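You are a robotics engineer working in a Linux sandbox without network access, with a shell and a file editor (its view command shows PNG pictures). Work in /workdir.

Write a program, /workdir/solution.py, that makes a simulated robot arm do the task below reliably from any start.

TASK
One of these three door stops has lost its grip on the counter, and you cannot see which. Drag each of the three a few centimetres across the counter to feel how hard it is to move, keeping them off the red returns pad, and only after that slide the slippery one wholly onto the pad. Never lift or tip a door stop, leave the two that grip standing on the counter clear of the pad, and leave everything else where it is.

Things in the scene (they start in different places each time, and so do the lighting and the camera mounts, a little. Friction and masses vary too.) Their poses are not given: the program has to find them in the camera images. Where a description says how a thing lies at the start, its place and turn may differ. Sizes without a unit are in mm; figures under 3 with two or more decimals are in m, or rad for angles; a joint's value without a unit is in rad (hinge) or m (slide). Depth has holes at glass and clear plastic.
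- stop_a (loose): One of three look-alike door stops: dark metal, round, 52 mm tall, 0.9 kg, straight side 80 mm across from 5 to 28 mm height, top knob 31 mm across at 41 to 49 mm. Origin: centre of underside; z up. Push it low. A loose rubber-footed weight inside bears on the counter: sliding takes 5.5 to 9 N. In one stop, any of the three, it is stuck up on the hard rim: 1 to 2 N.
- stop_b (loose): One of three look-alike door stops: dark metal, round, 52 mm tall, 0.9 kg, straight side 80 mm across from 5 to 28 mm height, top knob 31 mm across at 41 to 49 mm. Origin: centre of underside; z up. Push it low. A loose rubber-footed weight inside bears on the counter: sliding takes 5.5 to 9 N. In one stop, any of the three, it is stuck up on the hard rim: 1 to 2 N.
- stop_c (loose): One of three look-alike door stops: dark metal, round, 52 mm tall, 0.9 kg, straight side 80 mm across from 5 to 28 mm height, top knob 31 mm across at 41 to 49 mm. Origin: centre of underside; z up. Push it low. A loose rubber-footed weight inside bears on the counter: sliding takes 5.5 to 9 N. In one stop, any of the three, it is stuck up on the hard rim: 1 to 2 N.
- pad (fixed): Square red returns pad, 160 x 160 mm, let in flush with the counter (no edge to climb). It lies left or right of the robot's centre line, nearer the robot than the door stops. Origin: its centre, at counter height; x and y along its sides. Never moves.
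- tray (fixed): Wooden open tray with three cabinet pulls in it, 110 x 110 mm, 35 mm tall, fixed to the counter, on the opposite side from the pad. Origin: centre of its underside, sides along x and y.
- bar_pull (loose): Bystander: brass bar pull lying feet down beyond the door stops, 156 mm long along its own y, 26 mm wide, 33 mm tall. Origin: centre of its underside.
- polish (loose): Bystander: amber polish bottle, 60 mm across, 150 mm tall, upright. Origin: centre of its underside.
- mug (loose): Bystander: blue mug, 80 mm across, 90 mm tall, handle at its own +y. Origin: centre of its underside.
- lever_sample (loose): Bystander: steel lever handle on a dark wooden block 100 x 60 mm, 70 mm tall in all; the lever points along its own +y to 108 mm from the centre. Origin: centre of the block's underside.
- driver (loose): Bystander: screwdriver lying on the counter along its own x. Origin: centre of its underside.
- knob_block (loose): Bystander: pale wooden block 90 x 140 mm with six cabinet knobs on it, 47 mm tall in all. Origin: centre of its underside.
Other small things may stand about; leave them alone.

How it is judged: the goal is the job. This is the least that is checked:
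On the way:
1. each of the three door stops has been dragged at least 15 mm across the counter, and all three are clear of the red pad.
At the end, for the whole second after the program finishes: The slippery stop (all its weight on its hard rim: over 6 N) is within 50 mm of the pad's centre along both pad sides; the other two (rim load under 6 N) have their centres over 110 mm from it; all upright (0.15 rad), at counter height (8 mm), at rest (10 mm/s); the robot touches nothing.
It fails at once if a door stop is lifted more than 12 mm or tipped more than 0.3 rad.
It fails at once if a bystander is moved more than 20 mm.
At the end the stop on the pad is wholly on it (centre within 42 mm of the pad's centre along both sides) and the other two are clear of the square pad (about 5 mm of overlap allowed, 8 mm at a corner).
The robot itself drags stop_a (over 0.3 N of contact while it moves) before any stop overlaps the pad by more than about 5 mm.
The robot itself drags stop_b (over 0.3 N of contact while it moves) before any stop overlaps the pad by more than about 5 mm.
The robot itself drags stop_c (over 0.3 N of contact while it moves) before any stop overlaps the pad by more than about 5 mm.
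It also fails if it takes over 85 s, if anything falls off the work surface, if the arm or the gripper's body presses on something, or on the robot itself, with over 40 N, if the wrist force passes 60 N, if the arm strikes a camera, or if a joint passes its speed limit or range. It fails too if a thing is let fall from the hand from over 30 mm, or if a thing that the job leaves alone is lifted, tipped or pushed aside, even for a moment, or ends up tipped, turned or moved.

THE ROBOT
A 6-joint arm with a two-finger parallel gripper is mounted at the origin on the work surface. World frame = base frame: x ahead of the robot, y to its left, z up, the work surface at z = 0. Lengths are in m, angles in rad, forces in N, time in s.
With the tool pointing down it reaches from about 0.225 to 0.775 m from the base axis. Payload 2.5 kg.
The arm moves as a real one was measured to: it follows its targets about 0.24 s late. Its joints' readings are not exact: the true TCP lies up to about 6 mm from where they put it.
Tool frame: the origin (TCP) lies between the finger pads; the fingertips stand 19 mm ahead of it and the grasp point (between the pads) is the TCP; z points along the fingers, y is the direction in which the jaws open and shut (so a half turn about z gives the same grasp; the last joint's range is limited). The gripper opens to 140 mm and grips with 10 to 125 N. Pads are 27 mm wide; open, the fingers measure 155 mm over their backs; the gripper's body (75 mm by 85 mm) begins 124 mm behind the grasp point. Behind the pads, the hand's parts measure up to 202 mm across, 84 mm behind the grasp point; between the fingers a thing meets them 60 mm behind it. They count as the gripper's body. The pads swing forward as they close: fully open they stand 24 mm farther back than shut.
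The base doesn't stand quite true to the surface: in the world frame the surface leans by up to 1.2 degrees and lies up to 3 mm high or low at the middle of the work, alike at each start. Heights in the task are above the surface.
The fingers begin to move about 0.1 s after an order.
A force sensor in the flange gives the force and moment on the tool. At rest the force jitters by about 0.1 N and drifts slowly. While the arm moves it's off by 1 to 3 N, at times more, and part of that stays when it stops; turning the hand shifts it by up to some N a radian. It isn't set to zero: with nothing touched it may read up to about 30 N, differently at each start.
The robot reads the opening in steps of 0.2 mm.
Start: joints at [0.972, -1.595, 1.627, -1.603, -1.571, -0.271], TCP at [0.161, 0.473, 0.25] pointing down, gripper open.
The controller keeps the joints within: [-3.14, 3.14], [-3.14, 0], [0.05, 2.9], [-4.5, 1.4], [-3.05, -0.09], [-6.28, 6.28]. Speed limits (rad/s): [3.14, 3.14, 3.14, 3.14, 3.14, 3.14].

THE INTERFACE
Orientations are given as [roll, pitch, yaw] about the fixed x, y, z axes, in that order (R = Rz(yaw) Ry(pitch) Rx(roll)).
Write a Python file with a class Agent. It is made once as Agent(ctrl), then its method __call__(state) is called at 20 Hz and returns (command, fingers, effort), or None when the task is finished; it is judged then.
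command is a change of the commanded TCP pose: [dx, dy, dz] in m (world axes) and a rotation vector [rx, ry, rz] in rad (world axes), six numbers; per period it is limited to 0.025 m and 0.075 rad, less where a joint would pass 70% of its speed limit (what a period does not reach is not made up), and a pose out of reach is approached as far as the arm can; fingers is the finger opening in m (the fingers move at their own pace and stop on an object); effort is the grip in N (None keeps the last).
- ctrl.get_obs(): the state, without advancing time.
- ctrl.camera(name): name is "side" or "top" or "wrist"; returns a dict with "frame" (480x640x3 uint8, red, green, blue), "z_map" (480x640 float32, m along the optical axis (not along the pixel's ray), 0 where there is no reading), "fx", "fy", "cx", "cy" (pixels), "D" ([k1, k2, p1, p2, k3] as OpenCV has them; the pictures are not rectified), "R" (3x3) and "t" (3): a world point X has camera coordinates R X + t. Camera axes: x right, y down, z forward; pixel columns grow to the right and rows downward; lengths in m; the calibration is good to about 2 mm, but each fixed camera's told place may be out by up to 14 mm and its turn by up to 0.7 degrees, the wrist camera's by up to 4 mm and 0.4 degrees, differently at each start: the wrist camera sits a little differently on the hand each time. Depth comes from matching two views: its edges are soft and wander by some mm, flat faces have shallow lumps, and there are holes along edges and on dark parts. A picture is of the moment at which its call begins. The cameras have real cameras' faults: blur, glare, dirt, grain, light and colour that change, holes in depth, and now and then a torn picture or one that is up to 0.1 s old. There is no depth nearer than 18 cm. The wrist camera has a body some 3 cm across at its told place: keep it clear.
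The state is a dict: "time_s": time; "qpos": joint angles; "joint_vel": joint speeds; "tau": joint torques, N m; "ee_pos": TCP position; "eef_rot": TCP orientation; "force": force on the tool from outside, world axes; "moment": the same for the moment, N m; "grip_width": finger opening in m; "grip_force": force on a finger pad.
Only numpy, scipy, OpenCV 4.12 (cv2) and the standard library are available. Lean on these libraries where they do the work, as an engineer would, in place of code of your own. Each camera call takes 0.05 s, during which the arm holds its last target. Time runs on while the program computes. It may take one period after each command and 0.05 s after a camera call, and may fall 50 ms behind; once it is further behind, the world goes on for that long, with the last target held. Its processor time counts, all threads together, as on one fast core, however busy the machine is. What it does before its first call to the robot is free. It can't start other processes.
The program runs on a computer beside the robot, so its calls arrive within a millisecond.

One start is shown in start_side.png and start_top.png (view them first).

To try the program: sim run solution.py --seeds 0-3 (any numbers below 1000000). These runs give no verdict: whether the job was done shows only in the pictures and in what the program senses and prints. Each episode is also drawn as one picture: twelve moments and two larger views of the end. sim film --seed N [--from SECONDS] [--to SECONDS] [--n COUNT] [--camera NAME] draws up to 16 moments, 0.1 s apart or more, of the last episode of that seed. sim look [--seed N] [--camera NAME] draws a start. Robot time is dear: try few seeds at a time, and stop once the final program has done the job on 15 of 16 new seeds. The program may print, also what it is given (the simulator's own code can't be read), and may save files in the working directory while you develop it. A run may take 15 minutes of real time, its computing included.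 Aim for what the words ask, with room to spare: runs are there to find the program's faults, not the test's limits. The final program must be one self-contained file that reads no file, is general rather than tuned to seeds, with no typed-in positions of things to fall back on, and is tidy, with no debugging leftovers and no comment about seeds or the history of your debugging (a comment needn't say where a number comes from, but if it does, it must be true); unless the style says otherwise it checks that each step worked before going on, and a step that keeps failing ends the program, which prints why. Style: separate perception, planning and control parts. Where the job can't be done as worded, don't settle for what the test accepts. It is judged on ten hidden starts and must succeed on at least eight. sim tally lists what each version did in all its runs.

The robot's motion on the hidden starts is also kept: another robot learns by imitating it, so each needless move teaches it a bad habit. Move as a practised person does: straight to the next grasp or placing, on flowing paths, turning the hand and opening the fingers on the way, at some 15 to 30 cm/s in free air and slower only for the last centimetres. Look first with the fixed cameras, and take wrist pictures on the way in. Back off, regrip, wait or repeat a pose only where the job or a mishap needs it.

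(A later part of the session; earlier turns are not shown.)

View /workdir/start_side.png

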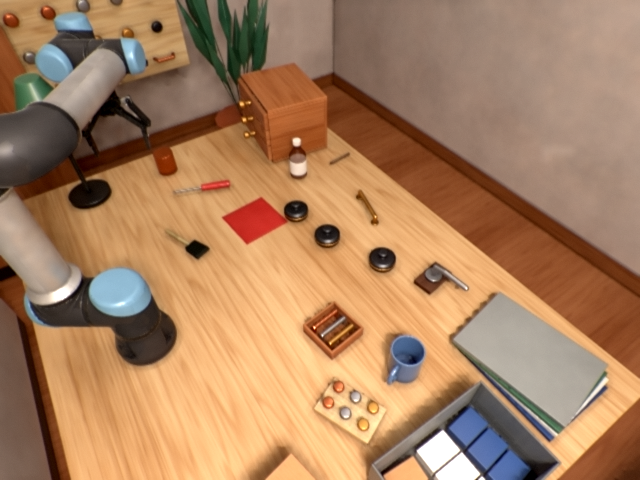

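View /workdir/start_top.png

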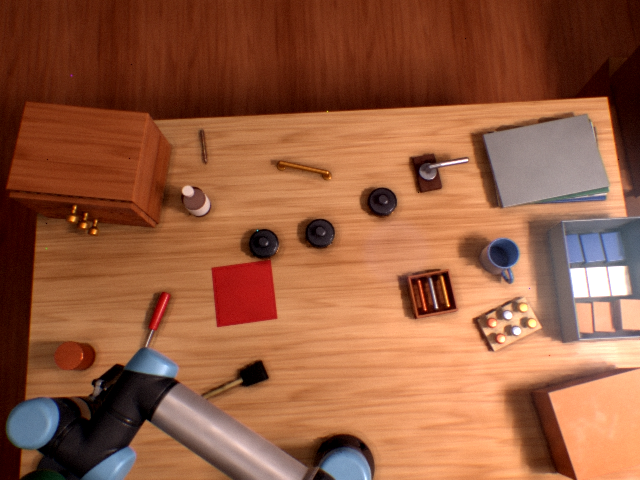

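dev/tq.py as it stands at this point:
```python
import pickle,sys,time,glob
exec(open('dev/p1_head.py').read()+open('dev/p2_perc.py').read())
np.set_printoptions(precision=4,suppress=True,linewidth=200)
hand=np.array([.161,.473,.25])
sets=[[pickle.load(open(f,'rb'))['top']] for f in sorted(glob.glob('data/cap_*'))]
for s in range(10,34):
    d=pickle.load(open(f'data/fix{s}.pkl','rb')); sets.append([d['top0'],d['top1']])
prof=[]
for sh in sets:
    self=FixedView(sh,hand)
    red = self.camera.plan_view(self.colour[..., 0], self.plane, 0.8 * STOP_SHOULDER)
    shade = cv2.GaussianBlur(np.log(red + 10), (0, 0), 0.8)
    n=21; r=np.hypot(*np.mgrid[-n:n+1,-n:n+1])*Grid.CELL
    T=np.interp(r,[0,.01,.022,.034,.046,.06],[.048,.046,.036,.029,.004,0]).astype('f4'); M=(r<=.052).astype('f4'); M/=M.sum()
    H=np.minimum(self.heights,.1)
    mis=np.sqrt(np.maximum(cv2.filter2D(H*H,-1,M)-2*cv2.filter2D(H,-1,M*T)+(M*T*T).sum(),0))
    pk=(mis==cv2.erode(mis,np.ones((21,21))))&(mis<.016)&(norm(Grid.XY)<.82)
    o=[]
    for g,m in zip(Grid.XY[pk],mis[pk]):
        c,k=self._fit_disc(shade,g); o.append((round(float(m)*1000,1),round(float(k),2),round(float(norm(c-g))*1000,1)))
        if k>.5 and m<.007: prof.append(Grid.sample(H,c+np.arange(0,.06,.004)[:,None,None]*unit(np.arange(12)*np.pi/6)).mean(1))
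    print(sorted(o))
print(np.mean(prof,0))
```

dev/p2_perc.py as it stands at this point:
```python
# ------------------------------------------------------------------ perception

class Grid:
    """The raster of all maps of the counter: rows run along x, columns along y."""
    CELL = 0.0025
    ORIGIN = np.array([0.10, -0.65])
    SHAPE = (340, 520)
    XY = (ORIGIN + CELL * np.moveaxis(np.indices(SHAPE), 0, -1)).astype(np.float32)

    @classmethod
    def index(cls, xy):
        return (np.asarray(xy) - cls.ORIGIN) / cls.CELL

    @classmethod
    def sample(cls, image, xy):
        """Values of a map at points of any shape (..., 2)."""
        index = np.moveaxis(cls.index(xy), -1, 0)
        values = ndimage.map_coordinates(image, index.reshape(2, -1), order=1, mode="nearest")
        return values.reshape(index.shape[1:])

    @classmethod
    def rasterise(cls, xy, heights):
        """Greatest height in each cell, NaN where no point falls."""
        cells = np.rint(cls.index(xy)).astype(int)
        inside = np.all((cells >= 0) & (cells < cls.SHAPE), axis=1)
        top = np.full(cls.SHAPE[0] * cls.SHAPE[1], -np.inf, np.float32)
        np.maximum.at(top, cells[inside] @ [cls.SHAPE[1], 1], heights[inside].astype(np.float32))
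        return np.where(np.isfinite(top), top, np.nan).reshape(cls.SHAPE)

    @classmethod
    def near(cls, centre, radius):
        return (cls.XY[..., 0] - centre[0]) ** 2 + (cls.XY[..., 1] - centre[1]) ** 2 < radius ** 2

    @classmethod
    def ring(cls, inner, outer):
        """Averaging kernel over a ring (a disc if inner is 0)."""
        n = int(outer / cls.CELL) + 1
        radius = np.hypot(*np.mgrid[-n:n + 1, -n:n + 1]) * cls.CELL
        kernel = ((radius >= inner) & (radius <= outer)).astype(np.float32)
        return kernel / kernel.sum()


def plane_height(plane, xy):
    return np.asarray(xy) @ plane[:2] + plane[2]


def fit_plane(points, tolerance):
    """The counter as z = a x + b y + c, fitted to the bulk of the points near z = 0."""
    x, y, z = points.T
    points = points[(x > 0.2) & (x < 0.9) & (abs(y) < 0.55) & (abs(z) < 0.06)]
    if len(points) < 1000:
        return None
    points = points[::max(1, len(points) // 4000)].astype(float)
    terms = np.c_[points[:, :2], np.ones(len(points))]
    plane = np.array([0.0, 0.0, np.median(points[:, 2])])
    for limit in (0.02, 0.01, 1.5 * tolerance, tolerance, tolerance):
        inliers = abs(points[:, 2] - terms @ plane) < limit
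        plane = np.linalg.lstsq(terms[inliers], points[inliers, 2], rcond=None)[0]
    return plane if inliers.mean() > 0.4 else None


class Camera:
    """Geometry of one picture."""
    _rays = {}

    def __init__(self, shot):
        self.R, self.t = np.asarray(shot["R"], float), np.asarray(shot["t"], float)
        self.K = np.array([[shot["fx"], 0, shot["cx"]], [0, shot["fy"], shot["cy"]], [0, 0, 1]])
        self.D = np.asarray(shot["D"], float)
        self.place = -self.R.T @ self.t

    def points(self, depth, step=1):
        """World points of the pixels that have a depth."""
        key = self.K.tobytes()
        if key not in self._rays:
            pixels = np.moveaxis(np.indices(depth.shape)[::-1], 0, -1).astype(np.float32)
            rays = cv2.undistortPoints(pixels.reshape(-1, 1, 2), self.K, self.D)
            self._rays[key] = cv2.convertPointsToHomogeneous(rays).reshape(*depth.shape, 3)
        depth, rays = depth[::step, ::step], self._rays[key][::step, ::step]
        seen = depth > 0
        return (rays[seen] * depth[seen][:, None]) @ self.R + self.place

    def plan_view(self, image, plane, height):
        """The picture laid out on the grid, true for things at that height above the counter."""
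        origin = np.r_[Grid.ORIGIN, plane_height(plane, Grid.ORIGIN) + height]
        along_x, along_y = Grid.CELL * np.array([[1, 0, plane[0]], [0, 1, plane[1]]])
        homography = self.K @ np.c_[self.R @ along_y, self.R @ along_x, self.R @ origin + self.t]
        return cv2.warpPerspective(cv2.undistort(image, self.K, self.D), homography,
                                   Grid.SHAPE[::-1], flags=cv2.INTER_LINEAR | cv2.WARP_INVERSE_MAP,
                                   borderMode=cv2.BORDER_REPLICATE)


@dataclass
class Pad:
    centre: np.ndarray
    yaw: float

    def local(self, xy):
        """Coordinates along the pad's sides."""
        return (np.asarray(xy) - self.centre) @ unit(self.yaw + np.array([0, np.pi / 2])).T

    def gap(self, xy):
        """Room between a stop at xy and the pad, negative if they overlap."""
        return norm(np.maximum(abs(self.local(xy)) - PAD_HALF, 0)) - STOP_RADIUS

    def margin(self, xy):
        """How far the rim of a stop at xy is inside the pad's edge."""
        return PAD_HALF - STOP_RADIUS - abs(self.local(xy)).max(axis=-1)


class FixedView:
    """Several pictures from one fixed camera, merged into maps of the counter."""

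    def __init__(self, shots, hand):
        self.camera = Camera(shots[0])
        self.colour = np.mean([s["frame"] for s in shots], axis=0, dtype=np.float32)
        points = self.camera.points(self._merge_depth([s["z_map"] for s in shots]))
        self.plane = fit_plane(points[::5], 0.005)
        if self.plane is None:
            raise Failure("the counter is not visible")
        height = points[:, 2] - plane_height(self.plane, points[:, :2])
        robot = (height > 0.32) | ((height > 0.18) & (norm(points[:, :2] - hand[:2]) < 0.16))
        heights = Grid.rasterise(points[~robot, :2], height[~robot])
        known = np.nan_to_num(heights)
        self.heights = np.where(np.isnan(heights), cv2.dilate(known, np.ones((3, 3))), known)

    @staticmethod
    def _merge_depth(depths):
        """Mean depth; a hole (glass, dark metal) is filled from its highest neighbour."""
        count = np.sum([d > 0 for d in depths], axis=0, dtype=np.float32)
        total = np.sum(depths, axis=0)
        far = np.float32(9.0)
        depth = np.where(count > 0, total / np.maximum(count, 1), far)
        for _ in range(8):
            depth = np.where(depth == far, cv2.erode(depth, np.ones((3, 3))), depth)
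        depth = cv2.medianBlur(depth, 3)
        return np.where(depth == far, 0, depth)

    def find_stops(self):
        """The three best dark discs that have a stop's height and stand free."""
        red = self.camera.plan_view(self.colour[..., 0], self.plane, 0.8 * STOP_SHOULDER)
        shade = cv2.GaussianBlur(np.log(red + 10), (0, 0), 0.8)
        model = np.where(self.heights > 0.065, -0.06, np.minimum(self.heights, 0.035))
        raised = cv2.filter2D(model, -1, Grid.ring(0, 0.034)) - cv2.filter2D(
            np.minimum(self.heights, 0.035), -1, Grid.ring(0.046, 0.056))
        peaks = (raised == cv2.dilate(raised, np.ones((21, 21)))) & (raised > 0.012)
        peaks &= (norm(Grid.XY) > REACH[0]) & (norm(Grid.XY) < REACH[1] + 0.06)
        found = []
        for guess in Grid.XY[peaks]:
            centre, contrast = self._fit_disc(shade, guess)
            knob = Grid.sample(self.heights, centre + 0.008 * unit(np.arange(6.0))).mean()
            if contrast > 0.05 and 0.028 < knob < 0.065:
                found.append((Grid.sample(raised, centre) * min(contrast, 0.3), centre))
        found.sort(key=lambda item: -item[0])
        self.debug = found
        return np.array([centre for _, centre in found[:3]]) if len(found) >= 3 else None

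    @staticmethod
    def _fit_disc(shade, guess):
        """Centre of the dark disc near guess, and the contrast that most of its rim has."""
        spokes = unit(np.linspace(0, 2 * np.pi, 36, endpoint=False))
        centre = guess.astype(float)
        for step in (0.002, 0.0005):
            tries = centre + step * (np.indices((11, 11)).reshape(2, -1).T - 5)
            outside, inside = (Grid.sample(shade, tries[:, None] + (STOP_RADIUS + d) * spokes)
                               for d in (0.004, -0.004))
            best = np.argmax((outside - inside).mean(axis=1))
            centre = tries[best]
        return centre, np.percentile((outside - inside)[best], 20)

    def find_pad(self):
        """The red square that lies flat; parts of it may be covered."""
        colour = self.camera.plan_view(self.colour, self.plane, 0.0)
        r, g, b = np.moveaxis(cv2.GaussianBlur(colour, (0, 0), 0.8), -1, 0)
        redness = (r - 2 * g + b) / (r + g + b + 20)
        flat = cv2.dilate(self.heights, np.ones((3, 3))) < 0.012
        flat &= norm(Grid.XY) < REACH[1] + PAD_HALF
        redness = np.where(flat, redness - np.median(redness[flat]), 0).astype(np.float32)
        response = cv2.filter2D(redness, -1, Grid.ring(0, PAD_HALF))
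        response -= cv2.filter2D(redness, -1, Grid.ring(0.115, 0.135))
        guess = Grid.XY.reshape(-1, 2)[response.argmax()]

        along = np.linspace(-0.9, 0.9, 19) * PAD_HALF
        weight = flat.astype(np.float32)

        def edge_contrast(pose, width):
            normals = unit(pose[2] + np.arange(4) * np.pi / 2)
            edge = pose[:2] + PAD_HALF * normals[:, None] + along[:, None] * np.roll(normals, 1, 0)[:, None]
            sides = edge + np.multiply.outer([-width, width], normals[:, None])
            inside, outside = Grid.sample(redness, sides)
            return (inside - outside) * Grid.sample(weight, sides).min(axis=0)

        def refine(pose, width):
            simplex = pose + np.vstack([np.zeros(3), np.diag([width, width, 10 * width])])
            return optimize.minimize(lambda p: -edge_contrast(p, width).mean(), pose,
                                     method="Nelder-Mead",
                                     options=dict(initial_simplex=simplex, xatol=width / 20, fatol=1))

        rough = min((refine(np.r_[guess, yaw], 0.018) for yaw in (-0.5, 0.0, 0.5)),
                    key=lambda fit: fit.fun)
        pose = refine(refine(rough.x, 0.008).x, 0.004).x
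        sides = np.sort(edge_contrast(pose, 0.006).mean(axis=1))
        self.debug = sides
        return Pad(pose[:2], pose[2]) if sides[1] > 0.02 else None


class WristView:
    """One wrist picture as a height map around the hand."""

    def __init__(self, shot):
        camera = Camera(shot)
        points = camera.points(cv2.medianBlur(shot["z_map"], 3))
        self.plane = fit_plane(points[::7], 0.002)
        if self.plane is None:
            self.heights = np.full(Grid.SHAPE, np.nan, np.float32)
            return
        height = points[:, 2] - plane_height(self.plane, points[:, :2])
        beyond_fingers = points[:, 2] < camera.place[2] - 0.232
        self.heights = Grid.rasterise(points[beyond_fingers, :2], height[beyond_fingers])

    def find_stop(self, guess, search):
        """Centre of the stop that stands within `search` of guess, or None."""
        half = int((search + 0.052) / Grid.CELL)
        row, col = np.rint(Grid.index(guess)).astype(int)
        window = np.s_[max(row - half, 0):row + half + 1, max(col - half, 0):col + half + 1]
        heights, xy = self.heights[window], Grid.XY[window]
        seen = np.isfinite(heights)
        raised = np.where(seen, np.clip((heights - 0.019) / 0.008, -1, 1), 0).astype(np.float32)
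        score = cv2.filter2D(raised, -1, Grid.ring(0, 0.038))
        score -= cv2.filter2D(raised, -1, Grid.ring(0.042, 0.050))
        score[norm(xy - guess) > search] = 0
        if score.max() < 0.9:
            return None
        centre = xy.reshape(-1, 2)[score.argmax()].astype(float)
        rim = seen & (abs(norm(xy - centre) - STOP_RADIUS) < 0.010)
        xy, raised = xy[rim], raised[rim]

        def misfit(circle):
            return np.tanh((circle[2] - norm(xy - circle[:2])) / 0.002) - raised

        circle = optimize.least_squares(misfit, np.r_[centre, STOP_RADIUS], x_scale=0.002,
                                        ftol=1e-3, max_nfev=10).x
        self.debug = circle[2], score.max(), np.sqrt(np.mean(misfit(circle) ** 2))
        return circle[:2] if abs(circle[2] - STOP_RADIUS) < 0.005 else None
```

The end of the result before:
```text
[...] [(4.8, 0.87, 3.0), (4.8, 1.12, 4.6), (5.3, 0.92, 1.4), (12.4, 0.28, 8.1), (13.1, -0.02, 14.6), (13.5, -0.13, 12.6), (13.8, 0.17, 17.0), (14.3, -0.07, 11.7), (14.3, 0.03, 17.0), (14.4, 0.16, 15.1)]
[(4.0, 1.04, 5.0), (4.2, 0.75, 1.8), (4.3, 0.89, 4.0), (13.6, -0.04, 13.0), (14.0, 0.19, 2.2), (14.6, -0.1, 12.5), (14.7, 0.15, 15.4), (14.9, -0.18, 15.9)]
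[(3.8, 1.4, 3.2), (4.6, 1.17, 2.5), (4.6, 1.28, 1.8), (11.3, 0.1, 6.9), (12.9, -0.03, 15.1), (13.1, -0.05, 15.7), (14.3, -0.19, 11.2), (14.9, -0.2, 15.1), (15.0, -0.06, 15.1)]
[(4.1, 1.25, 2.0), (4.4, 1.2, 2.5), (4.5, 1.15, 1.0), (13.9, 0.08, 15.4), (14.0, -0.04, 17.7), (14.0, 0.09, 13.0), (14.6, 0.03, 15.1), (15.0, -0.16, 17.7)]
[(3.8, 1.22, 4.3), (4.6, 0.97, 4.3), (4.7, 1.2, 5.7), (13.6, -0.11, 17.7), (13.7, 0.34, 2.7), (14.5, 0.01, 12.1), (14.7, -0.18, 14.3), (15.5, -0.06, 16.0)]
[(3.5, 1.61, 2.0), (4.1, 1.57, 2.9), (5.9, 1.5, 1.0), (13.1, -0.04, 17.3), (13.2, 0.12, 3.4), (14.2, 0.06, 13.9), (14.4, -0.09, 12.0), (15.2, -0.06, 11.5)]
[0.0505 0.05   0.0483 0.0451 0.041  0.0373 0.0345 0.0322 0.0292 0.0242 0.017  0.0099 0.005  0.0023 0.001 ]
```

```bash
cd /workdir; python3 - <<'E'
p='dev/p2_perc.py'; s=open(p).read()
a=s.index('    def find_stops(self):'); b=s.index('    @staticmethod\n    def _fit_disc')
s=s[:a]+'''    def find_stops(self):
        """The three places that best match a stop's shape and dark round outline, or None."""
        disc = Grid.ring(0, 0.052)
        radius = np.hypot(*(np.indices(disc.shape) - len(disc) // 2)) * Grid.CELL
        blurred_stop = np.interp(radius, [0, 0.008, 0.022, 0.034, 0.046, 0.055],
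                                 [0.050, 0.048, 0.036, 0.028, 0.007, 0.001]).astype(np.float32)
        heights = np.minimum(self.heights, 0.1)
        misfit = np.sqrt(abs(cv2.filter2D(heights ** 2, -1, disc) + np.sum(disc * blurred_stop ** 2)
                             - 2 * cv2.filter2D(heights, -1, disc * blurred_stop)))
        dips = (misfit == cv2.erode(misfit, np.ones((25, 25)))) & (misfit < 0.012)
        dips &= norm(Grid.XY) < REACH[1] + 0.04

        red = self.camera.plan_view(self.colour[..., 0], self.plane, 0.8 * STOP_SHOULDER)
        shade = cv2.GaussianBlur(np.log(red + 10), (0, 0), 0.8)
        found = []
        for guess, error in zip(Grid.XY[dips], misfit[dips]):
            centre, contrast = self._fit_disc(shade, guess)
            found.append((error - 0.004 * np.clip(contrast, 0, 1), centre if contrast > 0.1 else guess))
        best = [centre for score, centre in sorted(found, key=lambda f: f[0]) if score < 0.0095]
        return np.array(best[:3], float) if len(best) >= 3 else None

'''+s[b:]
open(p,'w').write(s)
E
cat dev/p1_head.py dev/p2_perc.py - > dev/exp1.py <<'E'
import pickle,time
class Agent:
    def __init__(s,ctrl):
        s.c=ctrl; s.g=s.run(); s.log=[]; s.tag=''
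    def __call__(s,st):
        s.st=st; s.log.append((dict(st),getattr(s,'p',None),s.tag))
        try: return next(s.g)
        except StopIteration:
            pickle.dump(s.log,open('/workdir/data/exp1.pkl','wb')); return None
    def mv(s,p,T,w,e=None):
        p0=s.p.copy(); n=int(T*20)
        for i in range(1,n+1):
            u=i/n; u=u*u*(3-2*u); q=p0+(np.array(p)-p0)*u
            d=q-s.p; s.p=q
            yield np.r_[d,0,0,0],w,e
    def wait(s,T,w,e=None):
        for i in range(int(T*20)): yield np.zeros(6),w,e
    def run(s):
        s.p=np.array(s.st['ee_pos'])
        t=time.process_time()
        v=FixedView([s.c.camera('top') for _ in range(4)],s.p); st=v.find_stops(); pad=v.find_pad()
        print(time.process_time()-t,s.c.get_obs()['time_s'])
        st=st[np.argsort(-st[:,1])]
        spot=st[1]-[.14,0]
        yield from s.mv([*spot,.12],2.5,.1); yield from s.wait(.5,.1)
        W=WristView(s.c.camera('wrist')); z0=plane_height(W.plane,spot); print('plane',W.plane,z0)
        for w,z in((.1,.022),(.08,.025),(0,.03)):
            s.tag='touch%g'%w
            yield from s.mv([*spot,z0+z],1,w); yield from s.wait(1.,w); f0=s.st['force'][2]
            while s.st['force'][2]-f0<4 and s.p[2]>z0-.01:
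                s.p=s.p-[0,0,.0003]; yield np.r_[0,0,-.0003,0,0,0],w,None
            print('touch',w,s.st['ee_pos'][2]-z0)
            yield from s.mv([*spot,z0+.035],.5,w)
        yield from s.mv([*spot,.12],.7,.1)
        for i,c in enumerate(st):
            s.tag='go'
            yield from s.mv([*c,.12],1,.104); yield from s.wait(.5,.104)
            W=WristView(s.c.camera('wrist')); c2=W.find_stop(c,.035); z0=plane_height(W.plane,c2); print(c,c2,W.debug,z0)
            yield from s.mv([*c2,.10],.4,.104)
            yield from s.mv([*c2,z0+.025],1,.104); s.tag='base'; yield from s.wait(.6,.104)
            s.tag='close'; e=(10,20,10)[i]; w=(.06,.06,.078)[i]
            yield from s.wait(.8,w,e)
            s.tag='drag'
            yield from s.mv(s.p+[-.03,0,.0004],1,w,e); yield from s.wait(.5,w,e)
            s.tag='down'
            yield from s.mv(s.p+[0,0,-.001],.3,w,e); yield from s.wait(.6,w,e)
            s.tag='up'
            yield from s.mv(s.p+[0,0,.0015],.3,w,e); yield from s.wait(.6,w,e)
            s.tag='open'; yield from s.wait(.6,.104)
            s.tag='go'; yield from s.mv(s.p+[0,0,.095],.8,.104)
E
sim run dev/exp1.py --seeds 20; python3 - <<'E'
import pickle,numpy as np
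np.set_printoptions(precision=2,suppress=True,linewidth=200)
L=pickle.load(open('data/exp1.pkl','rb'))
for i,(st,p,tag) in enumerate(L):
    if tag in('base','close','drag','down','up','open') and (i%2==0 or tag in('close','open')): print('%.2f'%st['time_s'],tag,st['ee_pos']*1000,'%.1f'%(p[2]*1000),st['force'],'%.1f %.1f'%(st['grip_width']*1000,st['grip_force']))
E
```

```text
seed 20: ran (48.63 s, 0.53 s of it while the program computed)
  peaks (forces smoothed over 0.04 s; joint_speed as a share of its limit): {'wrist_N': 23.89, 'joint_speed': 0.29}
  printed:
    1.482155697 0.65
    plane [-0.01547406 -0.00428766  0.01517863] 0.007761880153766754
    touch 0.1 0.006186880469018466
    touch 0.08 0.01040599349481729
    touch 0 0.016025180416409504
    [0.59900002 0.096     ] [0.60491467 0.11043876] (np.float64(0.04196021722751859), np.float32(1.7024999), np.float64(0.20292160966356468)) 0.006977214421028952
    [ 0.629 -0.035] [ 0.63447948 -0.02127606] (np.float64(0.041915989092303756), np.float32(1.6914942), np.float64(0.2038491663971963)) 0.005756644696180167
    [ 0.6245 -0.1915] [ 0.6312583  -0.17794983] (np.float64(0.0417358322101292), np.float32(1.6911253), np.float64(0.18530499155869193)) 0.0050175611379287745
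seed 20 drawn, picture: /workdir/pics/film_27_20.png
1 run
23.23 base [604.96 110.43  37.74] 32.0 [ 5.9  -0.73  1.31] 104.1 0.0
23.32 base [604.88 110.43  34.66] 32.0 [ 5.5  -1.08  0.9 ] 104.1 0.0
23.43 base [604.88 110.43  33.19] 32.0 [ 5.47 -1.46  1.33] 104.1 0.0
23.52 base [604.9  110.43  32.52] 32.0 [ 5.69 -1.53  1.39] 104.1 0.0
23.62 base [604.91 110.44  32.21] 32.0 [ 5.63 -1.4   1.28] 104.1 0.0
23.73 base [604.91 110.44  32.08] 32.0 [ 5.49 -1.56  0.97] 104.1 0.0
23.77 close [604.91 110.44  32.05] 32.0 [ 5.7  -1.31  1.01] 104.1 0.0
23.82 close [604.91 110.44  32.03] 32.0 [ 5.72 -1.49  0.89] 104.1 0.0
23.88 close [604.92 110.44  32.01] 32.0 [ 6.11 -1.49  0.94] 94.1 0.0
23.93 close [604.9  110.45  31.99] 32.0 [-1.52  0.92  7.93] 81.7 4.3
23.98 close [604.91 110.49  32.07] 32.0 [ 4.67 -1.57  2.22] 79.6 10.5
24.02 close [604.91 110.49  32.06] 32.0 [ 4.94 -1.44  2.79] 79.6 10.5
24.07 close [604.9  110.5   32.06] 32.0 [ 5.12 -1.4   2.49] 79.6 10.5
24.12 close [604.9  110.5   32.06] 32.0 [ 4.8  -1.12  2.54] 79.6 10.5
24.18 close [604.9  110.5   32.06] 32.0 [ 4.98 -1.29  2.87] 79.6 10.5
24.23 close [604.9  110.5   32.06] 32.0 [ 4.81 -1.42  2.71] 79.6 10.5
24.27 close [604.9  110.5   32.06] 32.0 [ 5.03 -1.46  3.13] 79.6 10.5
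24.32 close [604.9  110.5   32.06] 32.0 [ 4.86 -1.41  2.88] 79.6 10.5
24.38 close [604.9  110.5   32.06] 32.0 [ 4.77 -1.36  2.98] 79.6 10.5
24.43 close [604.9  110.5   32.06] 32.0 [ 4.94 -1.49  2.66] 79.6 10.5
24.48 close [604.9  110.5   32.06] 32.0 [ 4.82 -1.44  2.92] 79.6 10.5
24.52 close [604.9  110.5   32.06] 32.0 [ 5.2  -1.29  2.79] 79.6 10.5
24.62 drag [604.89 110.5   32.06] 32.0 [ 5.26 -1.26  2.74] 79.6 10.5
24.73 drag [604.78 110.48  32.08] 32.0 [ 7.38 -1.89  1.36] 79.6 10.5
24.82 drag [603.87 110.4   32.09] 32.1 [ 7.04 -1.07  1.28] 79.6 10.5
24.93 drag [601.86 110.39  32.06] 32.1 [ 7.57 -1.47  0.83] 79.6 10.5
25.02 drag [599.22 110.42  32.18] 32.2 [ 9.45 -1.29 -2.57] 79.5 11.1
25.12 drag [595.72 110.4   32.22] 32.2 [10.12 -0.83 -1.6 ] 79.5 11.1
25.23 drag [591.68 110.38  32.28] 32.3 [11.27 -0.41 -1.85] 79.5 11.1
25.32 drag [587.53 110.39  32.33] 32.3 [11.26 -1.33 -2.83] 79.5 11.1
25.43 drag [583.62 110.38  32.38] 32.4 [10.02 -1.95 -2.6 ] 79.5 11.1
25.52 drag [580.29 110.38  32.42] 32.4 [10.75 -0.69 -1.86] 79.5 11.1
25.62 drag [577.95 110.39  32.48] 32.4 [11.11 -1.08 -2.19] 79.5 11.1
25.73 drag [576.63 110.39  32.52] 32.4 [10.92 -1.32 -1.7 ] 79.5 11.1
25.82 drag [575.98 110.39  32.53] 32.4 [11.39 -1.48 -1.09] 79.5 11.1
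25.93 drag [575.67 110.39  32.53] 32.4 [10.92 -1.67 -1.45] 79.5 11.1
26.02 drag [575.53 110.39  32.53] 32.4 [11.16 -1.77 -1.01] 79.5 11.1
26.12 down [575.48 110.38  32.53] 32.1 [10.94 -2.19 -1.35] 79.5 11.2
26.23 down [575.47 110.39  32.49] 31.6 [10.48 -1.87  0.29] 79.5 11.2
26.32 down [575.51 110.39  32.41] 31.4 [ 9.9  -1.84  3.98] 79.5 11.4
26.43 down [575.54 110.4   32.32] 31.4 [ 7.92 -1.81  7.94] 79.5 11.6
26.52 down [575.57 110.39  32.28] 31.4 [ 7.06 -2.12  9.57] 79.5 11.7
26.62 down [575.57 110.4   32.25] 31.4 [ 6.88 -1.99 10.79] 79.5 11.7
26.73 down [575.57 110.39  32.25] 31.4 [ 6.35 -2.   11.26] 79.5 11.8
26.82 down [575.57 110.39  32.24] 31.4 [ 6.24 -2.13 11.55] 79.5 11.8
26.93 down [575.58 110.39  32.24] 31.4 [ 6.28 -2.02 11.36] 79.5 11.8
27.02 up [575.58 110.39  32.25] 31.8 [ 6.02 -1.99 11.3 ] 79.5 11.8
27.12 up [575.56 110.4   32.29] 32.5 [ 7.47 -2.04  8.68] 79.5 11.6
27.23 up [575.49 110.4   32.41] 32.9 [ 9.16 -1.42  3.01] 79.5 11.3
27.32 up [575.42 110.39  32.54] 32.9 [10.89 -1.56 -1.33] 79.5 11.1
27.43 up [575.25 110.38  32.61] 32.9 [ 9.89 -1.24 -2.62] 79.5 11.2
27.52 up [575.14 110.37  32.65] 32.9 [10.17 -1.66 -3.23] 79.5 11.3
27.62 up [575.1  110.37  32.7 ] 32.9 [10.03 -1.44 -3.34] 79.5 11.3
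27.73 up [575.1  110.36  32.72] 32.9 [ 9.88 -1.21 -3.56] 79.5 11.3
27.82 up [575.1  110.36  32.73] 32.9 [ 9.99 -0.87 -3.53] 79.5 11.3
27.88 open [575.1  110.36  32.73] 32.9 [ 9.7  -1.28 -3.78] 79.5 11.3
27.93 open [575.1  110.36  32.73] 32.9 [10.02 -1.54 -4.17] 79.5 11.3
27.98 open [574.93 110.4   32.76] 32.9 [ 6.12 -0.82  1.28] 89.4 0.0
28.02 open [574.91 110.43  32.83] 32.9 [ 6.36 -1.09  1.27] 101.7 0.0
28.07 open [574.92 110.43  32.86] 32.9 [ 6.05 -1.12  1.3 ] 103.9 0.0
28.12 open [574.92 110.44  32.87] 32.9 [ 6.5  -1.13  0.79] 104.1 0.0
28.18 open [574.91 110.44  32.87] 32.9 [ 6.28 -1.16  1.33] 104.1 0.0
28.23 open [574.91 110.44  32.88] 32.9 [ 6.13 -1.07  1.05] 104.1 0.0
28.27 open [574.91 110.44  32.88] 32.9 [ 6.36 -1.5   0.91] 104.1 0.0
28.32 open [574.91 110.44  32.88] 32.9 [ 6.58 -1.17  1.18] 104.1 0.0
28.38 open [574.91 110.44  32.87] 32.9 [ 6.43 -0.75  1.39] 104.1 0.0
28.43 open [574.91 110.44  32.88] 32.9 [ 6.31 -0.7   0.75] 104.1 0.0
32.27 base [634.52 -21.3   36.62] 30.8 [ 6.21 -0.33  0.95] 104.1 0.0
32.38 base [634.44 -21.27  33.48] 30.8 [ 4.93 -0.84  0.82] 104.1 0.0
32.48 base [634.45 -21.27  31.99] 30.8 [ 5.92 -0.3   0.98] 104.1 0.0
32.58 base [634.46 -21.27  31.3 ] 30.8 [ 5.37 -0.83  1.39] 104.1 0.0
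32.67 base [634.47 -21.28  31.  ] 30.8 [ 5.77 -0.52  1.24] 104.1 0.0
32.77 base [634.47 -21.28  30.86] 30.8 [ 5.63 -1.17  1.31] 104.1 0.0
32.83 close [634.48 -21.28  30.83] 30.8 [ 5.28 -0.58  1.01] 104.1 0.0
32.88 close [634.47 -21.27  30.8 ] 30.8 [ 5.68 -0.43  1.34] 104.1 0.0
32.92 close [634.48 -21.28  30.79] 30.8 [ 5.84 -0.79  1.02] 94.1 0.0
32.98 close [634.45 -21.27  30.78] 30.8 [-3.22  1.86  7.15] 81.7 4.5
33.02 close [634.52 -21.26  30.97] 30.8 [ 4.39 -0.54  3.39] 78.9 20.7
33.08 close [634.52 -21.26  30.96] 30.8 [ 4.07 -0.14  4.29] 78.9 20.8
33.12 close [634.52 -21.26  30.96] 30.8 [ 4.25 -0.79  4.51] 78.9 20.8
33.17 close [634.52 -21.26  30.96] 30.8 [ 4.24 -0.83  4.16] 78.9 20.8
33.23 close [634.52 -21.26  30.96] 30.8 [ 3.82 -0.53  4.08] 78.9 20.8
33.27 close [634.52 -21.26  30.96] 30.8 [ 4.19 -0.84  4.43] 78.9 20.8
33.33 close [634.52 -21.26  30.96] 30.8 [ 4.04 -0.66  4.52] 78.9 20.8
33.38 close [634.52 -21.26  30.96] 30.8 [ 4.4  -0.57  4.9 ] 78.9 20.8
33.42 close [634.52 -21.26  30.96] 30.8 [ 4.13 -0.24  4.22] 78.9 20.8
33.48 close [634.52 -21.26  30.96] 30.8 [ 4.44 -0.58  4.27] 78.9 20.8
33.52 close [634.52 -21.26  30.96] 30.8 [ 4.51 -0.52  4.22] 78.9 20.8
33.58 close [634.52 -21.26  30.96] 30.8 [ 4.17 -0.71  4.21] 78.9 20.8
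33.67 drag [634.51 -21.27  30.96] 30.8 [ 4.6  -0.44  4.33] 78.9 20.8
33.77 drag [634.41 -21.31  30.98] 30.8 [ 7.25 -1.19  2.22] 78.9 20.8
33.88 drag [633.56 -21.33  31.01] 30.8 [ 7.89 -2.    2.68] 78.9 20.8
33.98 drag [631.56 -21.3   30.97] 30.9 [ 7.33 -1.86  0.93] 78.9 20.7
34.08 drag [628.84 -21.3   31.05] 31.0 [12.86 -1.52 -1.02] 78.8 21.2
34.17 drag [625.39 -21.29  31.11] 31.0 [10.71 -0.8  -0.9 ] 78.8 21.3
34.27 drag [621.35 -21.29  31.16] 31.1 [10.74 -0.67 -1.  ] 78.8 21.3
34.38 drag [617.2  -21.29  31.22] 31.1 [10.43 -0.96 -0.19] 78.8 21.3
34.48 drag [613.28 -21.29  31.27] 31.1 [10.71 -1.26 -0.62] 78.8 21.3
34.58 drag [609.96 -21.29  31.31] 31.2 [10.75 -1.05 -0.51] 78.8 21.3
34.67 drag [607.6  -21.29  31.36] 31.2 [11.07 -0.79 -0.94] 78.8 21.3
34.77 drag [606.3  -21.29  31.41] 31.2 [11.   -1.4  -0.84] 78.8 21.3
34.88 drag [605.63 -21.29  31.41] 31.2 [11.05 -2.52 -0.59] 78.8 21.3
34.98 drag [605.33 -21.28  31.42] 31.2 [10.92 -2.29 -0.63] 78.8 21.3
35.08 drag [605.19 -21.28  31.42] 31.2 [11.09 -2.38 -0.54] 78.8 21.3
35.17 down [605.13 -21.28  31.41] 30.9 [10.95 -2.37 -0.28] 78.8 21.3
35.27 down [605.14 -21.29  31.39] 30.4 [11.02 -2.24  1.27] 78.8 21.4
35.38 down [605.16 -21.29  31.32] 30.2 [ 9.33 -2.24  5.18] 78.8 21.7
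35.48 down [605.19 -21.29  31.25] 30.2 [ 7.61 -1.53  8.95] 78.8 21.9
35.58 down [605.2  -21.3   31.22] 30.2 [ 6.98 -0.92 11.13] 78.8 22.1
35.67 down [605.2 -21.3  31.2] 30.2 [ 6.8  -1.49 11.78] 78.8 22.2
35.77 down [605.22 -21.3   31.2 ] 30.2 [ 6.84 -1.29 12.15] 78.8 22.2
35.88 down [605.21 -21.3   31.19] 30.2 [ 6.66 -1.39 12.28] 78.8 22.2
35.98 down [605.21 -21.3   31.19] 30.2 [ 6.29 -1.55 12.94] 78.8 22.2
36.08 up [605.21 -21.3   31.19] 30.5 [ 6.75 -1.21 12.5 ] 78.8 22.2
36.17 up [605.2  -21.29  31.23] 31.3 [ 7.57 -1.17  9.6 ] 78.8 22.0
36.27 up [605.14 -21.28  31.33] 31.7 [ 9.81 -2.    4.17] 78.8 21.6
36.38 up [605.08 -21.27  31.43] 31.7 [11.45 -2.39 -1.03] 78.8 21.2
36.48 up [604.9  -21.27  31.47] 31.7 [ 9.77 -2.32 -2.72] 78.8 21.4
36.58 up [604.78 -21.26  31.5 ] 31.7 [10.04 -2.13 -2.86] 78.8 21.5
36.67 up [604.71 -21.25  31.51] 31.7 [ 9.92 -2.31 -3.04] 78.8 21.5
36.77 up [604.69 -21.25  31.52] 31.7 [ 9.72 -2.   -3.07] 78.8 21.5
36.88 up [604.68 -21.25  31.52] 31.7 [ 9.09 -1.87 -3.09] 78.8 21.6
36.92 open [604.67 -21.24  31.52] 31.7 [ 9.62 -2.   -3.47] 78.8 21.6
36.98 open [604.67 -21.24  31.52] 31.7 [ 9.52 -1.89 -3.44] 78.8 21.6
37.02 open [604.49 -21.26  31.53] 31.7 [ 5.88 -1.68  1.35] 88.8 0.0
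37.08 open [604.47 -21.27  31.6 ] 31.7 [ 5.26 -1.26  1.21] 101.1 0.0
37.12 open [604.48 -21.28  31.64] 31.7 [ 5.9  -1.24  1.44] 103.9 0.0
37.17 open [604.48 -21.28  31.65] 31.7 [ 5.63 -1.54  1.24] 104.1 0.0
37.23 open [604.48 -21.27  31.65] 31.7 [ 5.63 -1.47  1.23] 104.1 0.0
37.27 open [604.48 -21.27  31.66] 31.7 [ 5.87 -1.62  1.05] 104.1 0.0
37.33 open [604.48 -21.28  31.66] 31.7 [ 5.72 -1.33  0.81] 104.1 0.0
37.38 open [604.48 -21.28  31.66] 31.7 [ 5.68 -1.49  1.37] 104.1 0.0
37.42 open [604.48 -21.27  31.66] 31.7 [ 5.99 -1.6   0.97] 104.1 0.0
37.48 open [604.48 -21.28  31.66] 31.7 [ 5.67 -1.48  1.15] 104.1 0.0
41.33 base [ 631.29 -177.97   35.93] 30.0 [ 5.06 -0.79  0.68] 104.1 0.0
41.42 base [ 631.22 -177.93   32.76] 30.0 [ 5.46 -0.99  0.73] 104.1 0.0
41.52 base [ 631.23 -177.94   31.26] 30.0 [ 5.22 -0.7   1.31] 104.1 0.0
41.62 base [ 631.25 -177.94   30.58] 30.0 [ 5.81 -0.75  1.05] 104.1 0.0
41.73 base [ 631.25 -177.95   30.26] 30.0 [ 6.3  -0.86  0.81] 104.1 0.0
41.83 base [ 631.25 -177.94   30.12] 30.0 [ 5.93 -1.1   1.22] 104.1 0.0
41.88 close [ 631.26 -177.95   30.09] 30.0 [ 6.1 -1.1  1.3] 104.1 0.0
41.92 close [ 631.25 -177.94   30.06] 30.0 [ 5.95 -1.49  0.97] 104.1 0.0
41.98 close [ 631.26 -177.95   30.06] 30.0 [ 6.45 -1.39  0.87] 94.1 0.0
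42.02 close [ 631.12 -177.91   30.02] 30.0 [-9.84  3.61  9.49] 81.9 6.5
42.08 close [ 631.04 -177.87   30.08] 30.0 [ 2.62 -0.15  3.16] 80.2 10.2
42.12 close [ 631.04 -177.87   30.08] 30.0 [ 2.45 -0.04  3.56] 80.2 10.3
42.17 close [ 631.04 -177.87   30.08] 30.0 [ 2.56 -0.23  3.65] 80.2 10.3
42.23 close [ 631.04 -177.87   30.08] 30.0 [ 2.71 -0.24  3.47] 80.2 10.3
42.27 close [ 631.03 -177.86   30.07] 30.0 [ 2.75 -0.22  3.83] 80.2 10.3
42.33 close [ 631.03 -177.87   30.07] 30.0 [ 2.65 -0.03  3.82] 80.2 10.3
42.38 close [ 631.03 -177.88   30.07] 30.0 [ 2.72 -0.11  3.26] 80.2 10.3
42.42 close [ 631.04 -177.87   30.07] 30.0 [ 2.84 -0.3   3.66] 80.2 10.3
42.48 close [ 631.03 -177.87   30.07] 30.0 [ 2.61 -0.03  3.28] 80.2 10.3
42.52 close [ 631.04 -177.87   30.07] 30.0 [ 2.59 -0.1   3.49] 80.2 10.3
42.58 close [ 631.04 -177.87   30.07] 30.0 [ 2.59 -0.22  3.46] 80.2 10.3
42.62 close [ 631.04 -177.87   30.07] 30.0 [ 2.93 -0.07  3.53] 80.2 10.3
42.73 drag [ 631.03 -177.88   30.08] 30.0 [2.89 0.15 3.79] 80.2 10.2
42.83 drag [ 630.89 -177.95   30.09] 30.1 [ 5.77 -0.92  1.85] 80.2 10.2
42.92 drag [ 630.32 -177.93   30.15] 30.1 [ 9.37 -1.54  0.07] 80.0 10.8
43.02 drag [ 628.37 -177.88   30.11] 30.2 [10.5  -1.7  -0.39] 80.0 10.7
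43.12 drag [ 625.5  -177.9    30.15] 30.2 [ 9.94 -2.12  0.12] 80.0 10.7
43.23 drag [ 621.89 -177.9    30.19] 30.3 [ 9.42 -1.5  -0.93] 80.0 10.8
43.33 drag [ 617.84 -177.9    30.24] 30.3 [ 8.69 -1.64 -0.02] 80.0 10.8
43.42 drag [ 613.69 -177.91   30.3 ] 30.4 [ 9.09 -1.68 -0.08] 80.0 10.8
43.52 drag [ 609.78 -177.92   30.35] 30.4 [ 9.92 -0.69 -0.27] 80.0 10.8
43.62 drag [ 606.46 -177.91   30.39] 30.4 [ 9.29 -0.81 -0.5 ] 80.0 10.8
43.73 drag [ 604.1  -177.92   30.45] 30.4 [ 8.93 -1.8  -0.8 ] 80.0 10.8
43.83 drag [ 602.79 -177.92   30.49] 30.4 [ 9.6  -1.55 -0.24] 80.0 10.8
43.92 drag [ 602.13 -177.92   30.5 ] 30.4 [ 9.16 -0.57 -0.18] 80.0 10.8
44.02 drag [ 601.82 -177.91   30.5 ] 30.4 [ 9.56 -0.97  0.05] 80.0 10.8
44.12 drag [ 601.69 -177.91   30.51] 30.4 [ 9.64 -0.86  0.08] 80.0 10.8
44.23 down [ 601.63 -177.91   30.5 ] 30.2 [ 9.82 -1.51  0.03] 80.0 10.8
44.33 down [ 601.63 -177.91   30.47] 29.7 [ 9.3  -0.99  1.32] 80.0 10.9
44.42 down [ 601.65 -177.92   30.39] 29.4 [ 8.   -0.26  4.75] 80.0 11.1
44.52 down [ 601.68 -177.94   30.32] 29.4 [6.75 0.41 8.56] 80.0 11.2
44.62 down [ 601.69 -177.95   30.28] 29.4 [ 5.81  1.02 10.76] 80.0 11.3
44.73 down [ 601.71 -177.96   30.27] 29.4 [ 5.41  0.75 11.68] 80.0 11.4
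44.83 down [ 601.71 -177.95   30.26] 29.4 [ 5.23  0.49 11.77] 80.0 11.4
44.92 down [ 601.71 -177.95   30.26] 29.4 [ 5.25  0.77 11.93] 80.0 11.4
45.02 down [ 601.71 -177.95   30.26] 29.4 [ 4.7   0.86 12.41] 80.0 11.4
45.12 up [ 601.71 -177.95   30.25] 29.8 [ 4.98  0.56 12.38] 80.0 11.4
45.23 up [ 601.7  -177.95   30.3 ] 30.5 [ 5.88  0.12 10.05] 80.0 11.3
45.33 up [ 601.64 -177.92   30.41] 30.9 [ 7.94 -0.59  4.69] 80.0 11.0
45.42 up [ 601.58 -177.89   30.52] 30.9 [ 9.19 -1.26 -0.15] 80.0 10.8
45.52 up [ 601.42 -177.89   30.57] 30.9 [ 8.43 -1.66 -1.52] 80.0 11.0
45.62 up [ 601.29 -177.87   30.6 ] 30.9 [ 8.74 -1.87 -2.45] 80.0 11.1
45.73 up [ 601.23 -177.86   30.6 ] 30.9 [ 8.31 -1.83 -2.95] 80.0 11.2
45.83 up [ 601.21 -177.85   30.61] 30.9 [ 8.6  -1.56 -3.25] 80.0 11.2
45.92 up [ 601.21 -177.86   30.62] 30.9 [ 8.87 -2.1  -2.68] 80.0 11.2
45.98 open [ 601.2  -177.86   30.62] 30.9 [ 8.46 -1.89 -3.03] 80.0 11.2
46.02 open [ 601.2  -177.86   30.62] 30.9 [ 8.57 -1.96 -2.82] 80.0 11.2
46.08 open [ 601.19 -177.9    30.71] 30.9 [ 6.45 -1.4   1.41] 90.0 0.0
46.12 open [ 601.24 -177.94   30.85] 30.9 [ 6.75 -1.52  0.86] 101.8 0.0
46.17 open [ 601.26 -177.95   30.9 ] 30.9 [ 6.46 -1.63  0.84] 103.9 0.0
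46.23 open [ 601.26 -177.95   30.91] 30.9 [ 6.2  -1.    0.69] 104.1 0.0
46.27 open [ 601.25 -177.95   30.91] 30.9 [ 6.2  -1.26  0.79] 104.1 0.0
46.33 open [ 601.25 -177.95   30.92] 30.9 [ 6.08 -1.56  0.91] 104.1 0.0
46.38 open [ 601.26 -177.95   30.92] 30.9 [ 6.02 -1.36  0.89] 104.1 0.0
46.42 open [ 601.25 -177.95   30.92] 30.9 [ 6.16 -1.41  1.15] 104.1 0.0
46.48 open [ 601.26 -177.95   30.92] 30.9 [ 6.29 -1.44  1.07] 104.1 0.0
46.52 open [ 601.26 -177.95   30.92] 30.9 [ 6.19 -1.78  0.74] 104.1 0.0
```

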